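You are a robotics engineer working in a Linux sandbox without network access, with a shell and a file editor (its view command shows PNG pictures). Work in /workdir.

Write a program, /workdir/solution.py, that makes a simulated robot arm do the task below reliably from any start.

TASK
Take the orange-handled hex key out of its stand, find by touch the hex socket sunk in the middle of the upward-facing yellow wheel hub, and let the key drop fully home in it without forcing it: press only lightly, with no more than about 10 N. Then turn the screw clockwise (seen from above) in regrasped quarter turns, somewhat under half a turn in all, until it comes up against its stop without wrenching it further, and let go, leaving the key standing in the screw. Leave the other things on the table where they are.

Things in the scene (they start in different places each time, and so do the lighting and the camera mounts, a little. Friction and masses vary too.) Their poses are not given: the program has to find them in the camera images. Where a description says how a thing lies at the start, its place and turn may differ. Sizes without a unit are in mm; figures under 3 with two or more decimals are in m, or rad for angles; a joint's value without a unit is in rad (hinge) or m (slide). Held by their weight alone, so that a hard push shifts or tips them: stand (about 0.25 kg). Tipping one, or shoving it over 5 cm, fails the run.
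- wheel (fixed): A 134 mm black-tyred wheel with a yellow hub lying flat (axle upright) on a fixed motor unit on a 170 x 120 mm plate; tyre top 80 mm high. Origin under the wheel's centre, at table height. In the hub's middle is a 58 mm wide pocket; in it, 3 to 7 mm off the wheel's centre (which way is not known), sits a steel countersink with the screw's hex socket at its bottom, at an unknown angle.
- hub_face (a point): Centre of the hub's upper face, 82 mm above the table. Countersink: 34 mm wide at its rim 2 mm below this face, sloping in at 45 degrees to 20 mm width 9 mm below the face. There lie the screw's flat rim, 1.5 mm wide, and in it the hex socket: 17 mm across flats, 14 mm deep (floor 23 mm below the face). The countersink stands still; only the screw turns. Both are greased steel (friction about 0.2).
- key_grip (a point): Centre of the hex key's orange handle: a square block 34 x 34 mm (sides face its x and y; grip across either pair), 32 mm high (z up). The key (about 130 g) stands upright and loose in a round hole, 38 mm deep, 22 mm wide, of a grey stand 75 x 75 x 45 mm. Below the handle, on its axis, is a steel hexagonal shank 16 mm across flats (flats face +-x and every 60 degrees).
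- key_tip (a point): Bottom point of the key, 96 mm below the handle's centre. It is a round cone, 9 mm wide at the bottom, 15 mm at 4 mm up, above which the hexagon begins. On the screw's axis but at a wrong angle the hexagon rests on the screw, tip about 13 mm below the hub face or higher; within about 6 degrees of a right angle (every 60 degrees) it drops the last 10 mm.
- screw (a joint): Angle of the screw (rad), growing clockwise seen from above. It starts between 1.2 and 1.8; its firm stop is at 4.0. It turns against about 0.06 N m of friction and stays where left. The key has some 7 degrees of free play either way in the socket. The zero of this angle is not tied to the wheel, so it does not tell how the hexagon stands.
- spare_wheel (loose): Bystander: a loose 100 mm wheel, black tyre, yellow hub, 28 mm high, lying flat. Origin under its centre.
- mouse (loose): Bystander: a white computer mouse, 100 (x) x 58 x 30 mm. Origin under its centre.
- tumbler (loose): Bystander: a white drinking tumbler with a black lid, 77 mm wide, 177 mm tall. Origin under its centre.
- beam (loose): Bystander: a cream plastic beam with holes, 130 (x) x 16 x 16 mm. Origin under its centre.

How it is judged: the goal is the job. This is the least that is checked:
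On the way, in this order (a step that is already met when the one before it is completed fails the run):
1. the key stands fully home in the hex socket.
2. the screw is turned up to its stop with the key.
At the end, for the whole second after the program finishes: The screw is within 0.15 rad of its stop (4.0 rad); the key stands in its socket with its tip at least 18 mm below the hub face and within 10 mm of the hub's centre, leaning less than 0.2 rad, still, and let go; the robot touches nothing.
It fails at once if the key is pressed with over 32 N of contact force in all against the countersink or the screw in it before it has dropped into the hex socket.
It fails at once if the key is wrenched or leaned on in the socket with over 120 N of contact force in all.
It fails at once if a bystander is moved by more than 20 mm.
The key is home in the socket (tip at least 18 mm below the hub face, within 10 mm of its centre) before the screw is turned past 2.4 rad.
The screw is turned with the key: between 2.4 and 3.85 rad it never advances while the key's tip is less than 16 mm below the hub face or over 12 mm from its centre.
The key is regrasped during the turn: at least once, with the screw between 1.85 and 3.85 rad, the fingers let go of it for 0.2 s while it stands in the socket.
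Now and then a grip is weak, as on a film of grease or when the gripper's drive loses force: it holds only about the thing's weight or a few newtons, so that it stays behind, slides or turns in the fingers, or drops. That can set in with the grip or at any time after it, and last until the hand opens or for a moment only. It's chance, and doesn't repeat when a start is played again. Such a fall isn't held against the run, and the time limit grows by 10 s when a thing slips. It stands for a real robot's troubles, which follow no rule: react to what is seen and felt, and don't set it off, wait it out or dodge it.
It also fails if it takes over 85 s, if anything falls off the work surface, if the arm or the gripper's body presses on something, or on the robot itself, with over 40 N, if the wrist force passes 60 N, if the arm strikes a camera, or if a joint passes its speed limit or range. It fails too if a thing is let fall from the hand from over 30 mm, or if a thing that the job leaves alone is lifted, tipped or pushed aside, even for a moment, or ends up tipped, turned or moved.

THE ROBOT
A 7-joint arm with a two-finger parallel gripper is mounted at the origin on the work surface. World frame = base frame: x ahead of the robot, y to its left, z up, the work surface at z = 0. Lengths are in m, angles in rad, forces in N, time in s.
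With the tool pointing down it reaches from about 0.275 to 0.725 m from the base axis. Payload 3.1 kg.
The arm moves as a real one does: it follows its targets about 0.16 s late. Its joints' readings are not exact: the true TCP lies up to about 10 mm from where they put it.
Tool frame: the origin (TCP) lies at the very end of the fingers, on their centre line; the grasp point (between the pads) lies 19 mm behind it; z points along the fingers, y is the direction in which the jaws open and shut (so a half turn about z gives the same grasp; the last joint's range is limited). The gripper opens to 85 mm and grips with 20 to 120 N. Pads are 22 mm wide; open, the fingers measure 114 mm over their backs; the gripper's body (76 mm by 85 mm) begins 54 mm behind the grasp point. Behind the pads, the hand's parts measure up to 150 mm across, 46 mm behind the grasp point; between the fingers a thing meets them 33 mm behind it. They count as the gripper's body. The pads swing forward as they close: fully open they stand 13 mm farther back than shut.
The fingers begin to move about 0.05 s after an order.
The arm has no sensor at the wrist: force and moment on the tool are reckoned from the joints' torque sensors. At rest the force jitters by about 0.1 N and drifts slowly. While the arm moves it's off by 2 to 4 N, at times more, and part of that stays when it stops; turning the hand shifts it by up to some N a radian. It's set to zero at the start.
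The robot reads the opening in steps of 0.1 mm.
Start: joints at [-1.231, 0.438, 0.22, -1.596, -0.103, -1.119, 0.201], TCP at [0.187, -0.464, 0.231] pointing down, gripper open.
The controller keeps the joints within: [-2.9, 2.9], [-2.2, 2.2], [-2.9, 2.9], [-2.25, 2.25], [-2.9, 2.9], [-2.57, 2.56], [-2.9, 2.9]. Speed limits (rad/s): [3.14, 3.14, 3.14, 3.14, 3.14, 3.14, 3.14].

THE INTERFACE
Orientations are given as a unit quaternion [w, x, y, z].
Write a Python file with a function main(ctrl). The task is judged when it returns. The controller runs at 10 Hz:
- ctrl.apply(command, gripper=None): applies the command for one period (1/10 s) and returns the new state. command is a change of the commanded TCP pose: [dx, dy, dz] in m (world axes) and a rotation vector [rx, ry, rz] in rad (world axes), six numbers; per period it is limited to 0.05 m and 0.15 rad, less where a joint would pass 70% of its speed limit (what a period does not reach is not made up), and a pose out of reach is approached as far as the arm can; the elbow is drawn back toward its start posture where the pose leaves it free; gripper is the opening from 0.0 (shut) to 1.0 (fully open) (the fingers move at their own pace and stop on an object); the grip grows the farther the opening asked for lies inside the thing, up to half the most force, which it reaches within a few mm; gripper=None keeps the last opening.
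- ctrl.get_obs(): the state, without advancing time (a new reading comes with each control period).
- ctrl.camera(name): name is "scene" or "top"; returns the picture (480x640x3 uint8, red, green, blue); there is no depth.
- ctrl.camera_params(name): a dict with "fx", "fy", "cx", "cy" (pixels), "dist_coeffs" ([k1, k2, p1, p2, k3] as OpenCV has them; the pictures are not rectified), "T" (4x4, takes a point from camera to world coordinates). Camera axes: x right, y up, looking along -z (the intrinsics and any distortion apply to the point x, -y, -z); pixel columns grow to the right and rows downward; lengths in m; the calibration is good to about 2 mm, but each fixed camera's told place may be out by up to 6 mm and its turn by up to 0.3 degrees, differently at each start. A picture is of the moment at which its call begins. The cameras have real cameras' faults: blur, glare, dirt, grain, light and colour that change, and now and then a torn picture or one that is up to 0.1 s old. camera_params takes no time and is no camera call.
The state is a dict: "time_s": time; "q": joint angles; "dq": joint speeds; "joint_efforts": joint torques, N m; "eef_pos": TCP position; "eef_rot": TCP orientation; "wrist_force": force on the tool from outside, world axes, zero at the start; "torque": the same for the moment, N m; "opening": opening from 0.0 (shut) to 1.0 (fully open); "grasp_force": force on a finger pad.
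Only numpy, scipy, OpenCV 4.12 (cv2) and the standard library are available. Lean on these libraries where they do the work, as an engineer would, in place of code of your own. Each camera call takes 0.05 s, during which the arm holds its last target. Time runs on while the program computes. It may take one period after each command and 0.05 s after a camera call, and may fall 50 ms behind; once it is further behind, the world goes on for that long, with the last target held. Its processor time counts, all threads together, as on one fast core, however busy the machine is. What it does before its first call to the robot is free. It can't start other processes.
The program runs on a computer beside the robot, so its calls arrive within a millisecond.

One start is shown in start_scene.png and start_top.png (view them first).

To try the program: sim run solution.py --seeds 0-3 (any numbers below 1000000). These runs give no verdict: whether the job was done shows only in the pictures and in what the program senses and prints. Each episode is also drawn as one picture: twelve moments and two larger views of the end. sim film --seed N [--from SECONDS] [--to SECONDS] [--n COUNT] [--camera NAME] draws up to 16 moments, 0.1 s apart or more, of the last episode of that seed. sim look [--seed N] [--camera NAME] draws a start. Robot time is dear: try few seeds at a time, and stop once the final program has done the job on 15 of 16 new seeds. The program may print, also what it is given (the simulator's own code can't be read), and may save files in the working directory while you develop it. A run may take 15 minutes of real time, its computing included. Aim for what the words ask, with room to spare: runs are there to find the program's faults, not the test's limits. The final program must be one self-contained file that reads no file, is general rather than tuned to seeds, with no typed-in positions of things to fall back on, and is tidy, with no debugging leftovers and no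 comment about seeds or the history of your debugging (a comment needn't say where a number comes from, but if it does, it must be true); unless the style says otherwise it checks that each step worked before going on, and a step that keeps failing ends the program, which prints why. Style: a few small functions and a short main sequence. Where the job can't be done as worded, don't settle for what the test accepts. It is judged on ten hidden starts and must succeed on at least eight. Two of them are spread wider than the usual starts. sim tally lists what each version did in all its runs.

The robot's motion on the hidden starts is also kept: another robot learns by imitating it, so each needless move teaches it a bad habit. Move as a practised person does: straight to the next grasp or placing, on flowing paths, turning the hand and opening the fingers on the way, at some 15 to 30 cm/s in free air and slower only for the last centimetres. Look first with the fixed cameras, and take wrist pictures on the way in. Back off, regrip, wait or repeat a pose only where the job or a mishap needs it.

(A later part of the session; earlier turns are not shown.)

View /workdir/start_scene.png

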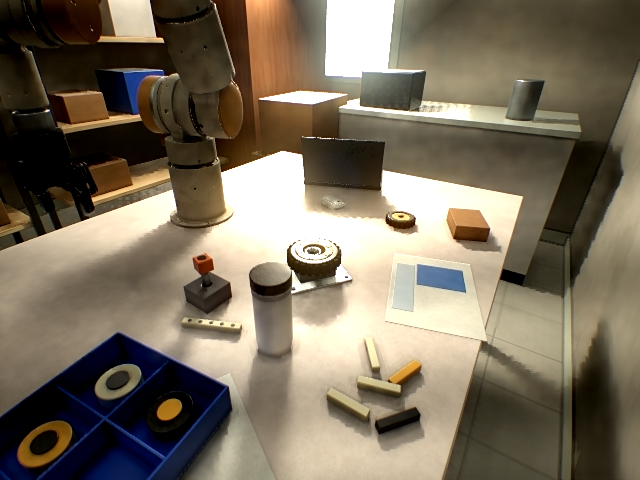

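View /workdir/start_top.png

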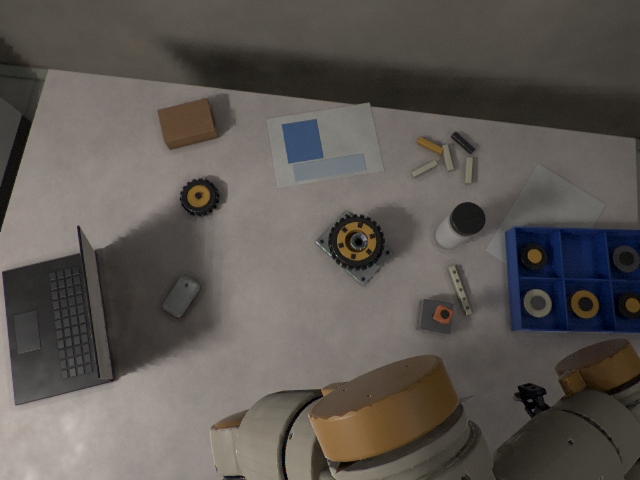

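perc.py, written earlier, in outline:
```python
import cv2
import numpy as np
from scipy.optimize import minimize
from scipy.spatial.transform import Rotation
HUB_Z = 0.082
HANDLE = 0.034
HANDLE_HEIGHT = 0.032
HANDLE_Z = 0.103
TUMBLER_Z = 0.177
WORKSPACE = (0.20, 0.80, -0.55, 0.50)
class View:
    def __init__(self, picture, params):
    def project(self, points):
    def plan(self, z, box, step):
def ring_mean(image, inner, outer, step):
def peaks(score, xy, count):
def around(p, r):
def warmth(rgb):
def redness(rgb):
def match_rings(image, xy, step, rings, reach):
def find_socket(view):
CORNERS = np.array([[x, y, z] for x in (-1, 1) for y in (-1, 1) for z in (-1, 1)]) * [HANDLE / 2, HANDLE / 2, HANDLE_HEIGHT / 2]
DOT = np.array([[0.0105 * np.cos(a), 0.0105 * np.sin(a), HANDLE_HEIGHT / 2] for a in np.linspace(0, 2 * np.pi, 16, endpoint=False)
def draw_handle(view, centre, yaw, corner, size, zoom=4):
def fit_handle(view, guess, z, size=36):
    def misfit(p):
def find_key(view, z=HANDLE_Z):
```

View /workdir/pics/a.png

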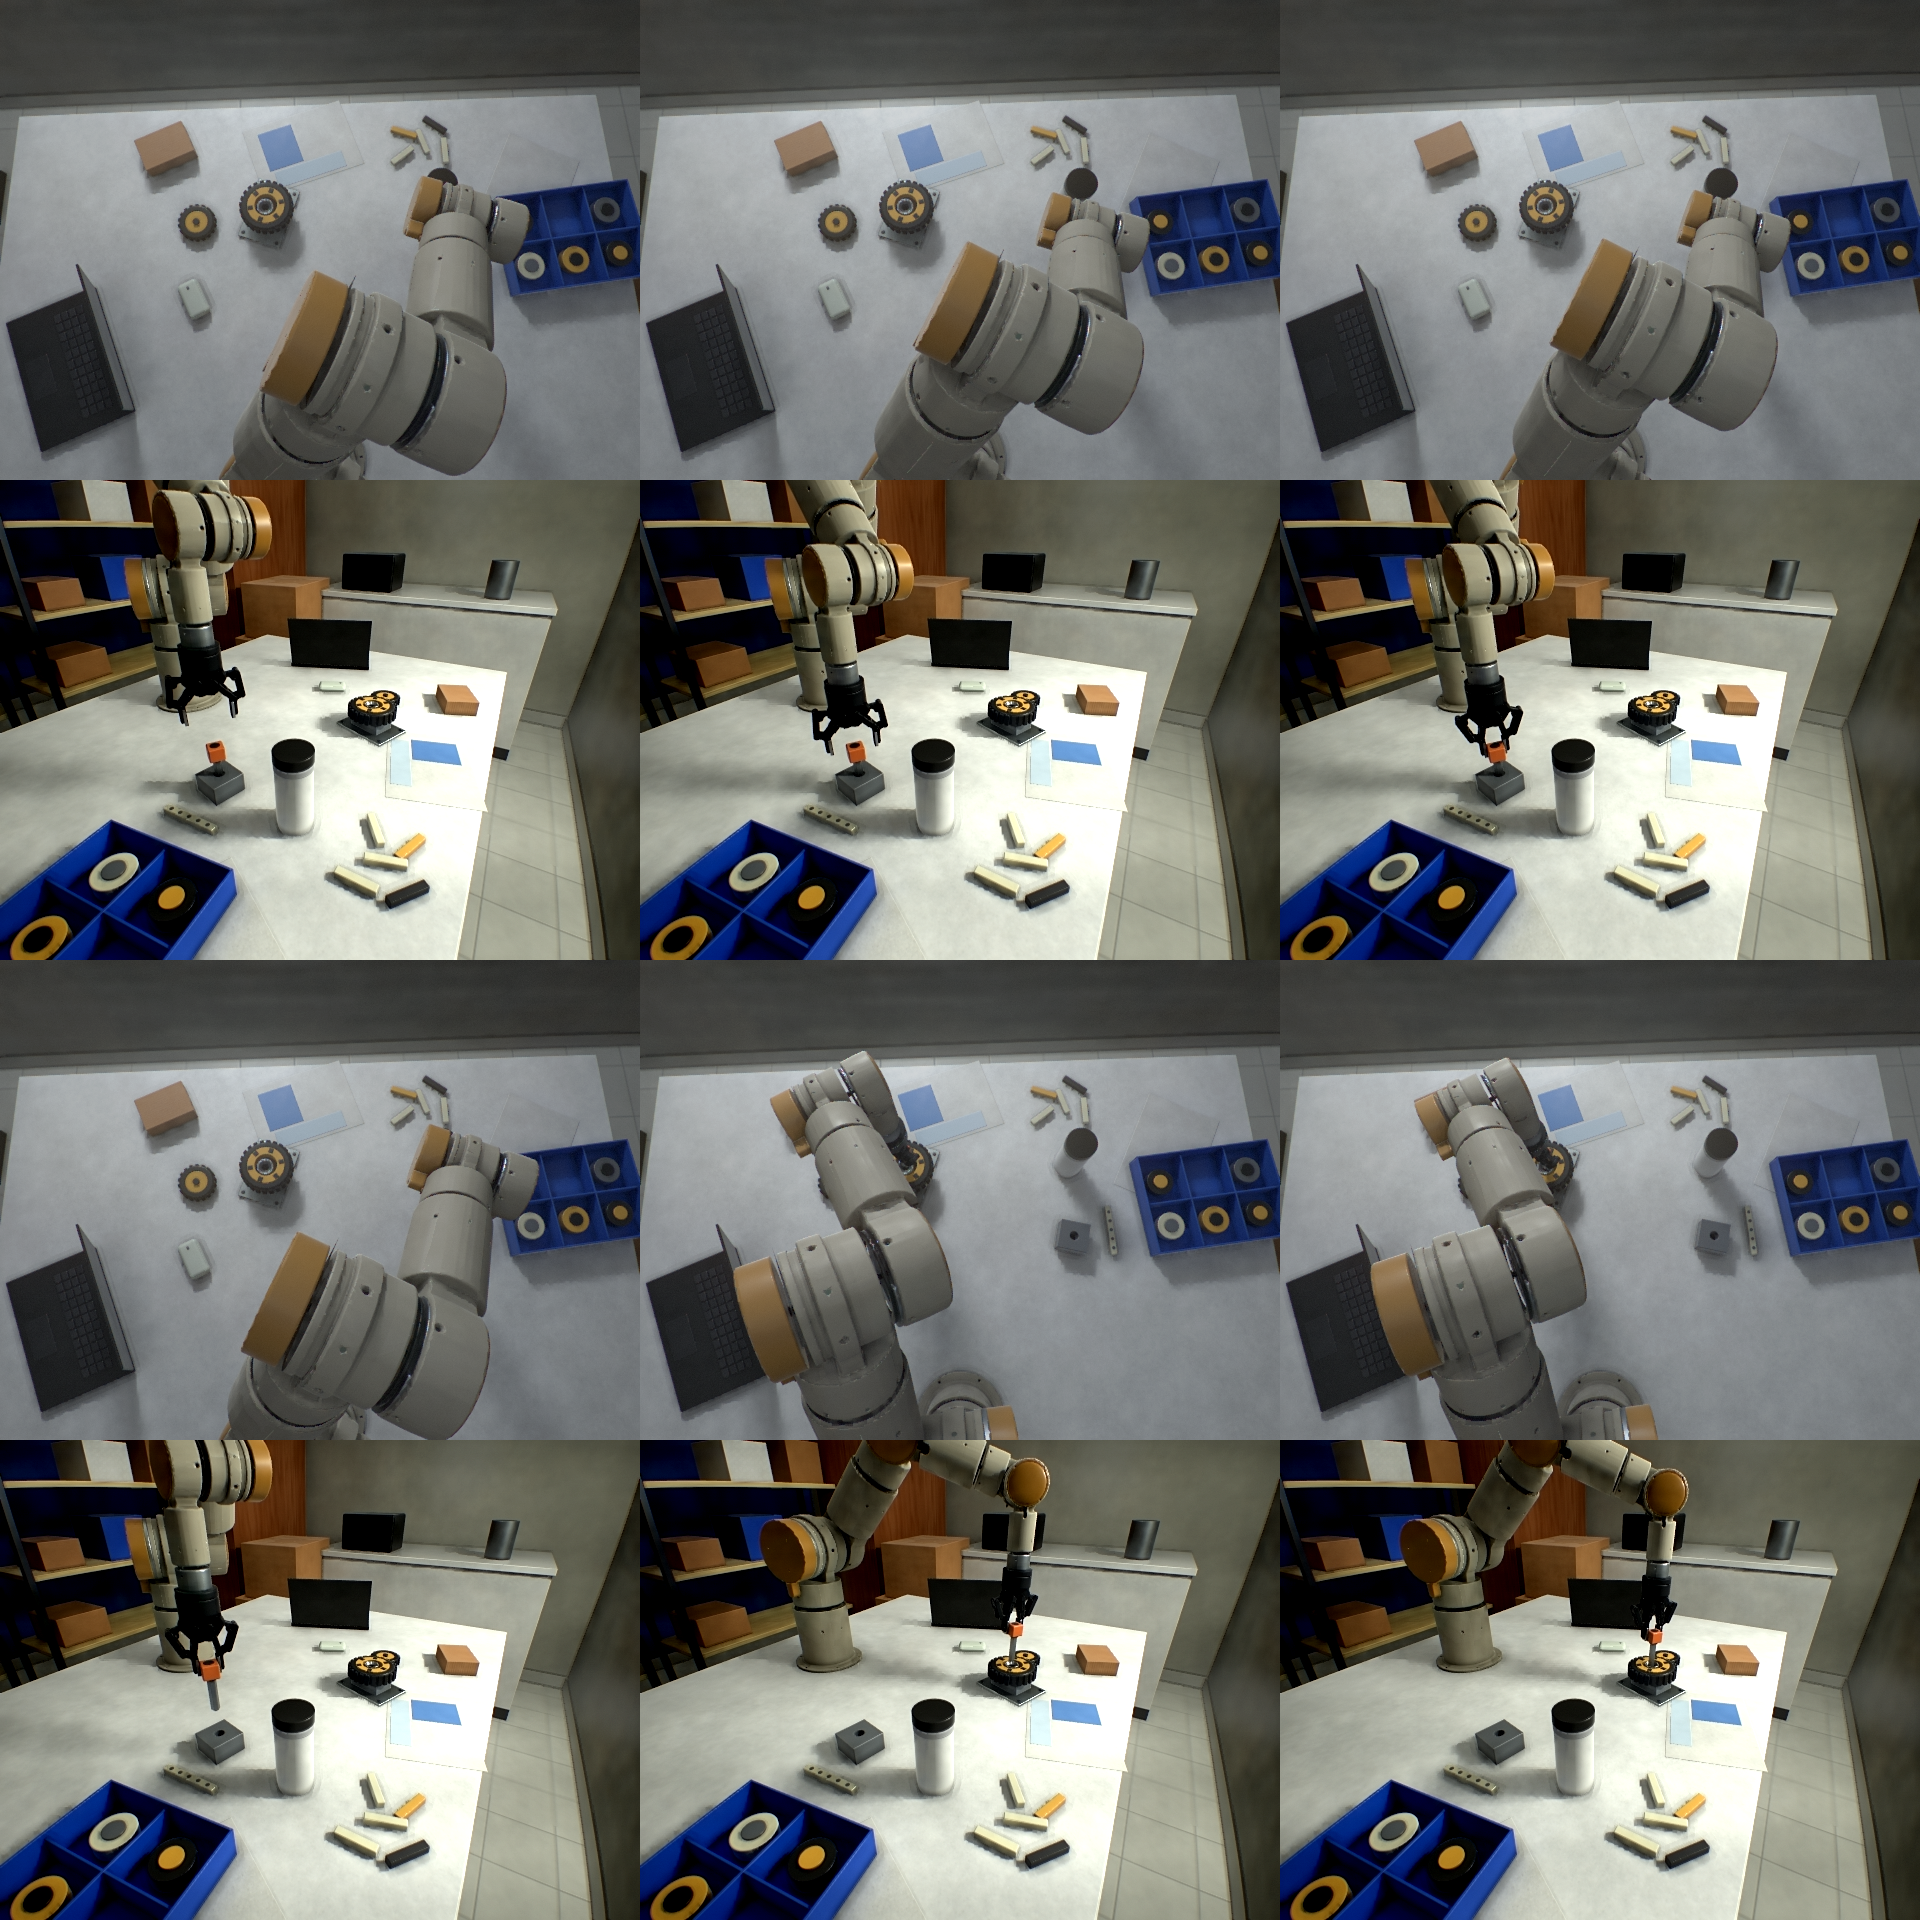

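```bash
cd /workdir; cat > pl2.py <<'E'
from perc import *
import pickle
log,pics,P,hub,sink,k=pickle.load(open('data/ex1.pkl','rb'))
np.set_printoptions(precision=3,suppress=True,linewidth=200,floatmode='fixed')
for o in log[::2]:
    print('%.2f'%o['time_s'],o['tag'],o['joint_efforts'],o['dq'][4:],o['torque'])
out=[]
for t in pics:
    v=View(pics[t]['scene'],P['scene']);e=pics[t]['obs']['eef_pos']
    z=HANDLE_Z if t in('start','hover','down','closed') else e[2]+HANDLE_Z-0.0937
    g=k[0] if t=='start' else e[:2]
    print(t,e,fit_handle(v,g,z))
    c=np.int32(v.project([*g,z])[0])
    out.append(cv2.resize(pics[t]['scene'][c[1]-50:c[1]+60,c[0]-35:c[0]+35],None,fx=4,fy=4,interpolation=cv2.INTER_CUBIC))
cv2.imwrite('pics/a.png',np.hstack(out)[...,::-1])
E
python3 pl2.py
```

View /workdir/pics/a.png

```text
0.00 0 [ -0.290 -62.773  -3.520  20.592  -1.804  -0.093   0.005] [-0.004 -0.000  0.001] [ 0.005 -0.012  0.004]
0.43 go [ 21.477 -93.839  -1.292  17.654  -3.055   2.488   0.298] [-0.002  0.000 -0.000] [ 0.015  0.013 -0.001]
0.63 go [ 22.855 -87.028   6.275   8.685  -5.809   3.449   0.650] [-0.024  0.077  0.032] [-0.019  0.027  0.045]
0.83 go [ 20.956 -86.502   4.819  10.050  -5.644   3.370   0.696] [-0.028  0.117  0.054] [ 0.014 -0.014  0.093]
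1.03 go [ 20.946 -84.546   5.263  10.041  -5.464   3.188   0.680] [-0.040  0.134  0.075] [-0.085 -0.004  0.066]
1.23 go [ 20.066 -65.453   5.129  11.553  -5.807   3.495   0.684] [-0.056  0.132  0.092] [ 0.059 -0.007  0.067]
1.43 go [ 18.358 -24.748   5.161  11.550  -5.801   3.493   0.689] [-0.073  0.118  0.101] [0.069 0.012 0.082]
1.63 go [ 17.306 -31.536   4.464  11.577  -5.750   3.203   0.737] [-0.085  0.090  0.096] [ 0.028 -0.022  0.138]
1.83 go [ 15.778 -28.895   4.273  24.258  -5.704   3.216   0.694] [-0.090  0.060  0.082] [ 0.063 -0.020  0.079]
2.03 go [ 13.832 -39.181   2.740  29.016  -5.802   2.972   0.859] [-0.081  0.033  0.057] [ 0.103 -0.041  0.271]
2.23 go [ 12.444 -41.290   2.197  28.181  -5.576   2.853   0.845] [-0.052  0.012  0.028] [ 0.062 -0.090  0.277]
2.43 go [ 11.051 -44.113  -0.863  27.994  -5.593   3.152   0.811] [-0.014  0.001  0.000] [ 0.093 -0.061  0.239]
2.63 go [ 12.001 -42.672 -15.063  28.546  -2.879   3.132  -0.469] [-0.001 -0.002 -0.009] [ 0.154 -0.030  0.249]
2.83 go [ 14.684 -41.600 -12.172  28.872   1.458   2.997  -0.337] [ 0.047 -0.000 -0.025] [0.153 0.020 0.266]
3.13 down [ 15.094 -38.567 -13.278  28.135   1.440   3.489  -0.349] [ 0.010  0.000 -0.010] [ 0.128 -0.009  0.254]
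3.33 down [ 15.527 -32.960 -12.959   9.100   0.782   3.893  -0.342] [-0.000  0.135 -0.000] [0.080 0.017 0.204]
3.53 down [ 14.018 -38.147 -14.487   9.366  -6.647   3.352   1.075] [-0.008  0.232  0.035] [ 0.180 -0.028  0.394]
3.73 down [ 14.191 -43.273 -14.151   8.669  -5.626   3.135   0.916] [-0.045  0.247  0.030] [ 0.131 -0.036  0.320]
3.93 down [ 13.522 -49.838 -14.391   8.203  -5.240   2.596   0.946] [-0.026  0.181  0.017] [ 0.020 -0.145  0.365]
4.13 down [ 13.739 -54.792 -14.144   8.705  -4.976   2.730   0.756] [-0.000  0.054  0.000] [ 0.126 -0.030  0.289]
4.33 down [ 14.212 -47.304 -14.330  14.583   0.026   3.163  -0.327] [-0.001  0.005 -0.034] [ 0.111 -0.020  0.250]
4.53 down [ 14.610 -47.983 -14.269  25.969   1.706   3.119  -0.373] [ 0.029  0.000 -0.020] [0.148 0.009 0.213]
4.83 close [ 14.456 -47.129 -14.913  25.753   1.856   2.825  -0.315] [ 0.017  0.000 -0.013] [ 0.089 -0.048  0.280]
5.03 close [ 14.353 -47.312 -14.557  25.559   1.929   2.424  -0.327] [ 0.016  0.000 -0.014] [ 0.061 -0.047  0.253]
5.23 close [ 14.073 -47.196 -14.811  25.605   1.885   1.937  -0.306] [ 0.015 -0.000 -0.013] [ 0.066 -0.073  0.292]
5.43 close [ 14.215 -47.141 -14.717  25.555   1.921   1.336  -0.323] [ 0.014 -0.000 -0.011] [ 0.039 -0.080  0.260]
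5.63 close [ 14.272 -47.195 -14.702  25.624   1.906   0.659  -0.333] [ 0.012 -0.000 -0.012] [ 0.037 -0.064  0.249]
5.83 close [ 14.312 -47.214 -14.717  25.605   1.928  -0.184  -0.338] [ 0.012  0.001 -0.011] [ 0.030 -0.070  0.259]
6.03 close [ 14.407 -47.255 -14.647  25.676   1.910  -1.066  -0.356] [ 0.012  0.000 -0.010] [ 0.025 -0.067  0.233]
6.23 close [ 14.420 -47.338 -14.651  25.806   1.883  -2.057  -0.351] [ 0.010  0.000 -0.009] [ 0.041 -0.055  0.219]
6.43 close [ 14.427 -46.003 -14.446  25.492   1.912  -3.064  -0.360] [ 0.011  0.007 -0.008] [ 0.078 -0.040  0.228]
6.63 close [ 13.866 -45.599 -15.086  24.726   2.010  -3.474  -0.284] [ 0.007 -0.002 -0.007] [ 0.052 -0.106  0.307]
6.83 close [ 13.782 -44.951 -15.149  24.232   2.079  -3.613  -0.280] [ 0.008 -0.002 -0.007] [ 0.057 -0.176  0.304]
7.03 close [ 13.696 -44.812 -15.245  24.092   2.088  -3.655  -0.272] [ 0.007 -0.001 -0.006] [ 0.045 -0.214  0.314]
7.23 close [ 13.723 -44.840 -15.255  24.101   2.092  -3.648  -0.265] [ 0.006 -0.001 -0.006] [ 0.059 -0.208  0.314]
7.53 lift [ 12.404 -89.970 -13.794  25.597   2.200  -4.334  -0.324] [ 0.021 -0.076 -0.014] [-0.073 -0.275  0.268]
7.73 lift [  -3.949 -113.973    1.985   28.484    1.878   -4.036   -0.271] [ 0.035 -0.194 -0.032] [ 0.100 -0.045  0.326]
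7.93 lift [ -22.299 -102.466    0.203   28.750    1.782   -3.817   -0.338] [ 0.048 -0.287 -0.040] [0.093 0.068 0.259]
8.13 lift [-18.020 -98.571   1.372  28.986   1.517  -3.720  -0.248] [ 0.046 -0.307 -0.037] [ 0.103 -0.049  0.338]
8.33 lift [-18.869 -92.810   1.276  28.506   1.424  -3.575  -0.267] [ 0.033 -0.258 -0.027] [ 0.115 -0.042  0.331]
8.53 lift [-17.638 -88.776   1.792  28.100   1.220  -2.844  -0.349] [ 0.016 -0.133 -0.013] [0.139 0.007 0.227]
8.73 lift [-18.049 -93.118   2.009  29.400   1.251  -3.216  -0.339] [ 0.004 -0.021 -0.003] [0.128 0.002 0.254]
8.93 lift [-16.967 -96.794   1.235  29.973   1.254  -3.272  -0.338] [ 0.001 -0.002 -0.001] [ 0.096 -0.014  0.234]
9.23 carry [  5.708 -96.748  -1.886  26.547   1.234  -2.860   0.368] [ 0.001  0.001 -0.001] [ 0.102 -0.011  0.271]
9.43 carry [ 36.888 -98.403  -1.951   5.858   2.103   3.610   0.965] [0.001 0.053 0.336] [-0.021  0.022  0.235]
9.63 carry [ 33.564 -90.153   7.152  12.544  -1.306   3.244   0.952] [-0.000  0.056  0.664] [-0.032  0.065  0.116]
9.83 carry [ 26.395 -32.958   5.297  30.597  -5.986   1.371   1.049] [-0.093 -0.001  0.875] [ 0.031 -0.042  0.209]
10.03 carry [ 18.077 -26.535   5.164  36.542  -6.157  -4.190   1.071] [-0.154 -0.171  0.908] [ 0.060 -0.020  0.264]
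10.23 carry [ 12.235 -36.064   3.941  36.279  -6.350  -4.353   0.976] [-0.206 -0.294  0.772] [ 0.120 -0.040  0.240]
10.43 carry [  7.740 -52.113   1.591  31.373  -6.143  -4.303   0.939] [-0.211 -0.332  0.527] [ 0.183 -0.087  0.287]
10.63 carry [  3.363 -71.916  -1.578  23.229  -5.564  -3.609   0.790] [-0.121 -0.202  0.232] [ 0.195 -0.086  0.238]
10.83 carry [ 10.629 -64.099   1.150  27.489  -5.454  -3.974   0.896] [-0.029 -0.042  0.034] [ 0.108 -0.073  0.324]
11.03 carry [ 14.483 -59.469  -6.160  29.962  -5.717  -4.135   0.907] [ 0.000 -0.004 -0.000] [ 0.120 -0.060  0.347]
11.33 touch [ 15.167 -59.341 -11.540  30.336  -3.806  -3.970   0.107] [-0.000 -0.001 -0.000] [ 0.098 -0.055  0.281]
11.53 touch [ 14.965 -58.631 -11.872  29.922  -1.012  -2.912  -0.290] [-0.000 -0.001 -0.007] [ 0.100 -0.074  0.299]
11.73 touch [ 14.760 -59.789 -12.014  30.038   1.877   0.675  -0.293] [ 0.019  0.000 -0.006] [ 0.142 -0.029  0.305]
11.93 touch [ 15.136 -59.577 -11.811  28.973   1.555   2.426  -0.334] [ 0.009  0.025 -0.005] [ 0.120 -0.032  0.258]
12.13 touch [ 15.218 -59.298 -11.726  26.883   1.635   2.588  -0.335] [ 0.007  0.017 -0.003] [ 0.073 -0.052  0.233]
12.33 touch [ 15.069 -59.069 -11.822  23.835   1.653   2.607  -0.333] [ 0.006  0.014 -0.003] [ 0.057 -0.065  0.252]
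12.53 touch [ 14.708 -58.650 -12.057  19.612   1.637   2.633  -0.349] [ 0.004  0.013 -0.003] [-0.003 -0.087  0.242]
12.73 touch [ 14.313 -58.487 -12.338  14.235   1.560   2.649  -0.342] [ 0.004  0.012 -0.003] [-0.002 -0.101  0.241]
12.93 touch [ 14.318 -58.715 -12.509  11.032   1.517   2.531  -0.304] [ 0.004  0.010 -0.002] [ 0.055 -0.071  0.263]
13.13 touch [ 14.760 -59.092 -12.159  11.545   1.634   2.613  -0.334] [ 0.003  0.013 -0.002] [ 0.035 -0.091  0.253]
13.33 touch [ 14.472 -59.080 -12.449  11.402   1.584   2.513  -0.295] [ 0.003  0.011 -0.002] [ 0.044 -0.105  0.281]
13.53 touch [ 14.403 -58.927 -12.541  11.170   1.663   2.437  -0.267] [ 0.003  0.012 -0.002] [ 0.025 -0.099  0.317]
13.73 touch [ 14.128 -59.456 -12.819  11.431   1.478   2.456  -0.263] [ 0.002  0.012 -0.001] [ 0.096 -0.069  0.321]
13.93 touch [ 13.994 -60.244 -13.039  11.786   1.271   2.472  -0.267] [ 0.003  0.010 -0.001] [ 0.145 -0.007  0.325]
14.13 touch [ 14.056 -59.879 -12.971  11.571   1.378   2.465  -0.266] [ 0.001  0.011 -0.001] [ 0.117 -0.049  0.328]
14.33 touch [ 14.125 -59.788 -12.905  11.544   1.406   2.519  -0.299] [ 0.002  0.012 -0.001] [ 0.106 -0.047  0.302]
14.53 touch [ 14.038 -60.198 -13.020  11.777   1.273   2.570  -0.301] [ 0.001  0.012 -0.000] [ 0.141 -0.023  0.276]
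14.73 touch [ 14.090 -59.884 -12.984  11.460   1.416   2.480  -0.274] [ 0.001  0.012 -0.001] [ 0.102 -0.066  0.305]
14.93 touch [ 13.712 -59.988 -13.258  11.644   1.246   2.569  -0.306] [ 0.001  0.013 -0.000] [ 0.111 -0.045  0.280]
15.13 touch [ 14.428 -59.359 -12.788  11.262   1.416   2.604  -0.354] [ 0.002  0.013 -0.001] [ 0.187 -0.056  0.221]
15.33 touch [ 13.474 -58.768 -13.768  10.856   0.972   2.382  -0.320] [ 0.002  0.012 -0.000] [0.606 0.018 0.253]
15.53 touch [ 12.676 -55.566 -14.173   9.447   0.912   2.466  -0.320] [ 0.000  0.005 -0.000] [0.910 0.291 0.278]
15.73 touch [ 12.439 -54.454 -14.413   9.698   1.263   2.676  -0.427] [ 0.000  0.000 -0.000] [0.948 0.401 0.254]
15.93 touch [ 12.463 -54.177 -14.320  10.501   0.773   2.686  -0.388] [0.001 0.002 0.000] [0.927 0.377 0.222]
16.13 touch [ 12.554 -53.931 -14.309  11.162   0.892   2.653  -0.320] [ 0.001  0.000 -0.003] [0.931 0.343 0.216]
start [ 0.186 -0.460  0.226] (array([ 0.435, -0.311]), np.float64(0.8655745261009202), np.float64(0.946320116519928))
hover [ 0.429 -0.304  0.166] (array([ 0.435, -0.311]), np.float64(0.8727091814970773), np.float64(0.9430675506591797))
down [ 0.427 -0.303  0.093] (array([ 0.436, -0.311]), np.float64(0.867223785955828), np.float64(0.9408407211303711))
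closed [ 0.429 -0.304  0.094] (array([ 0.436, -0.311]), np.float64(0.8788579550618911), np.float64(0.9230522513389587))
lift [ 0.429 -0.304  0.195] (array([ 0.438, -0.312]), np.float64(0.8669999320205621), np.float64(0.9228988885879517))
over [0.619 0.126 0.181] (array([0.631, 0.109]), np.float64(0.33871188968741944), np.float64(0.9185703992843628))
touch [0.619 0.125 0.161] (array([0.630, 0.110]), np.float64(0.34509984092116536), np.float64(0.9117519855499268))
```

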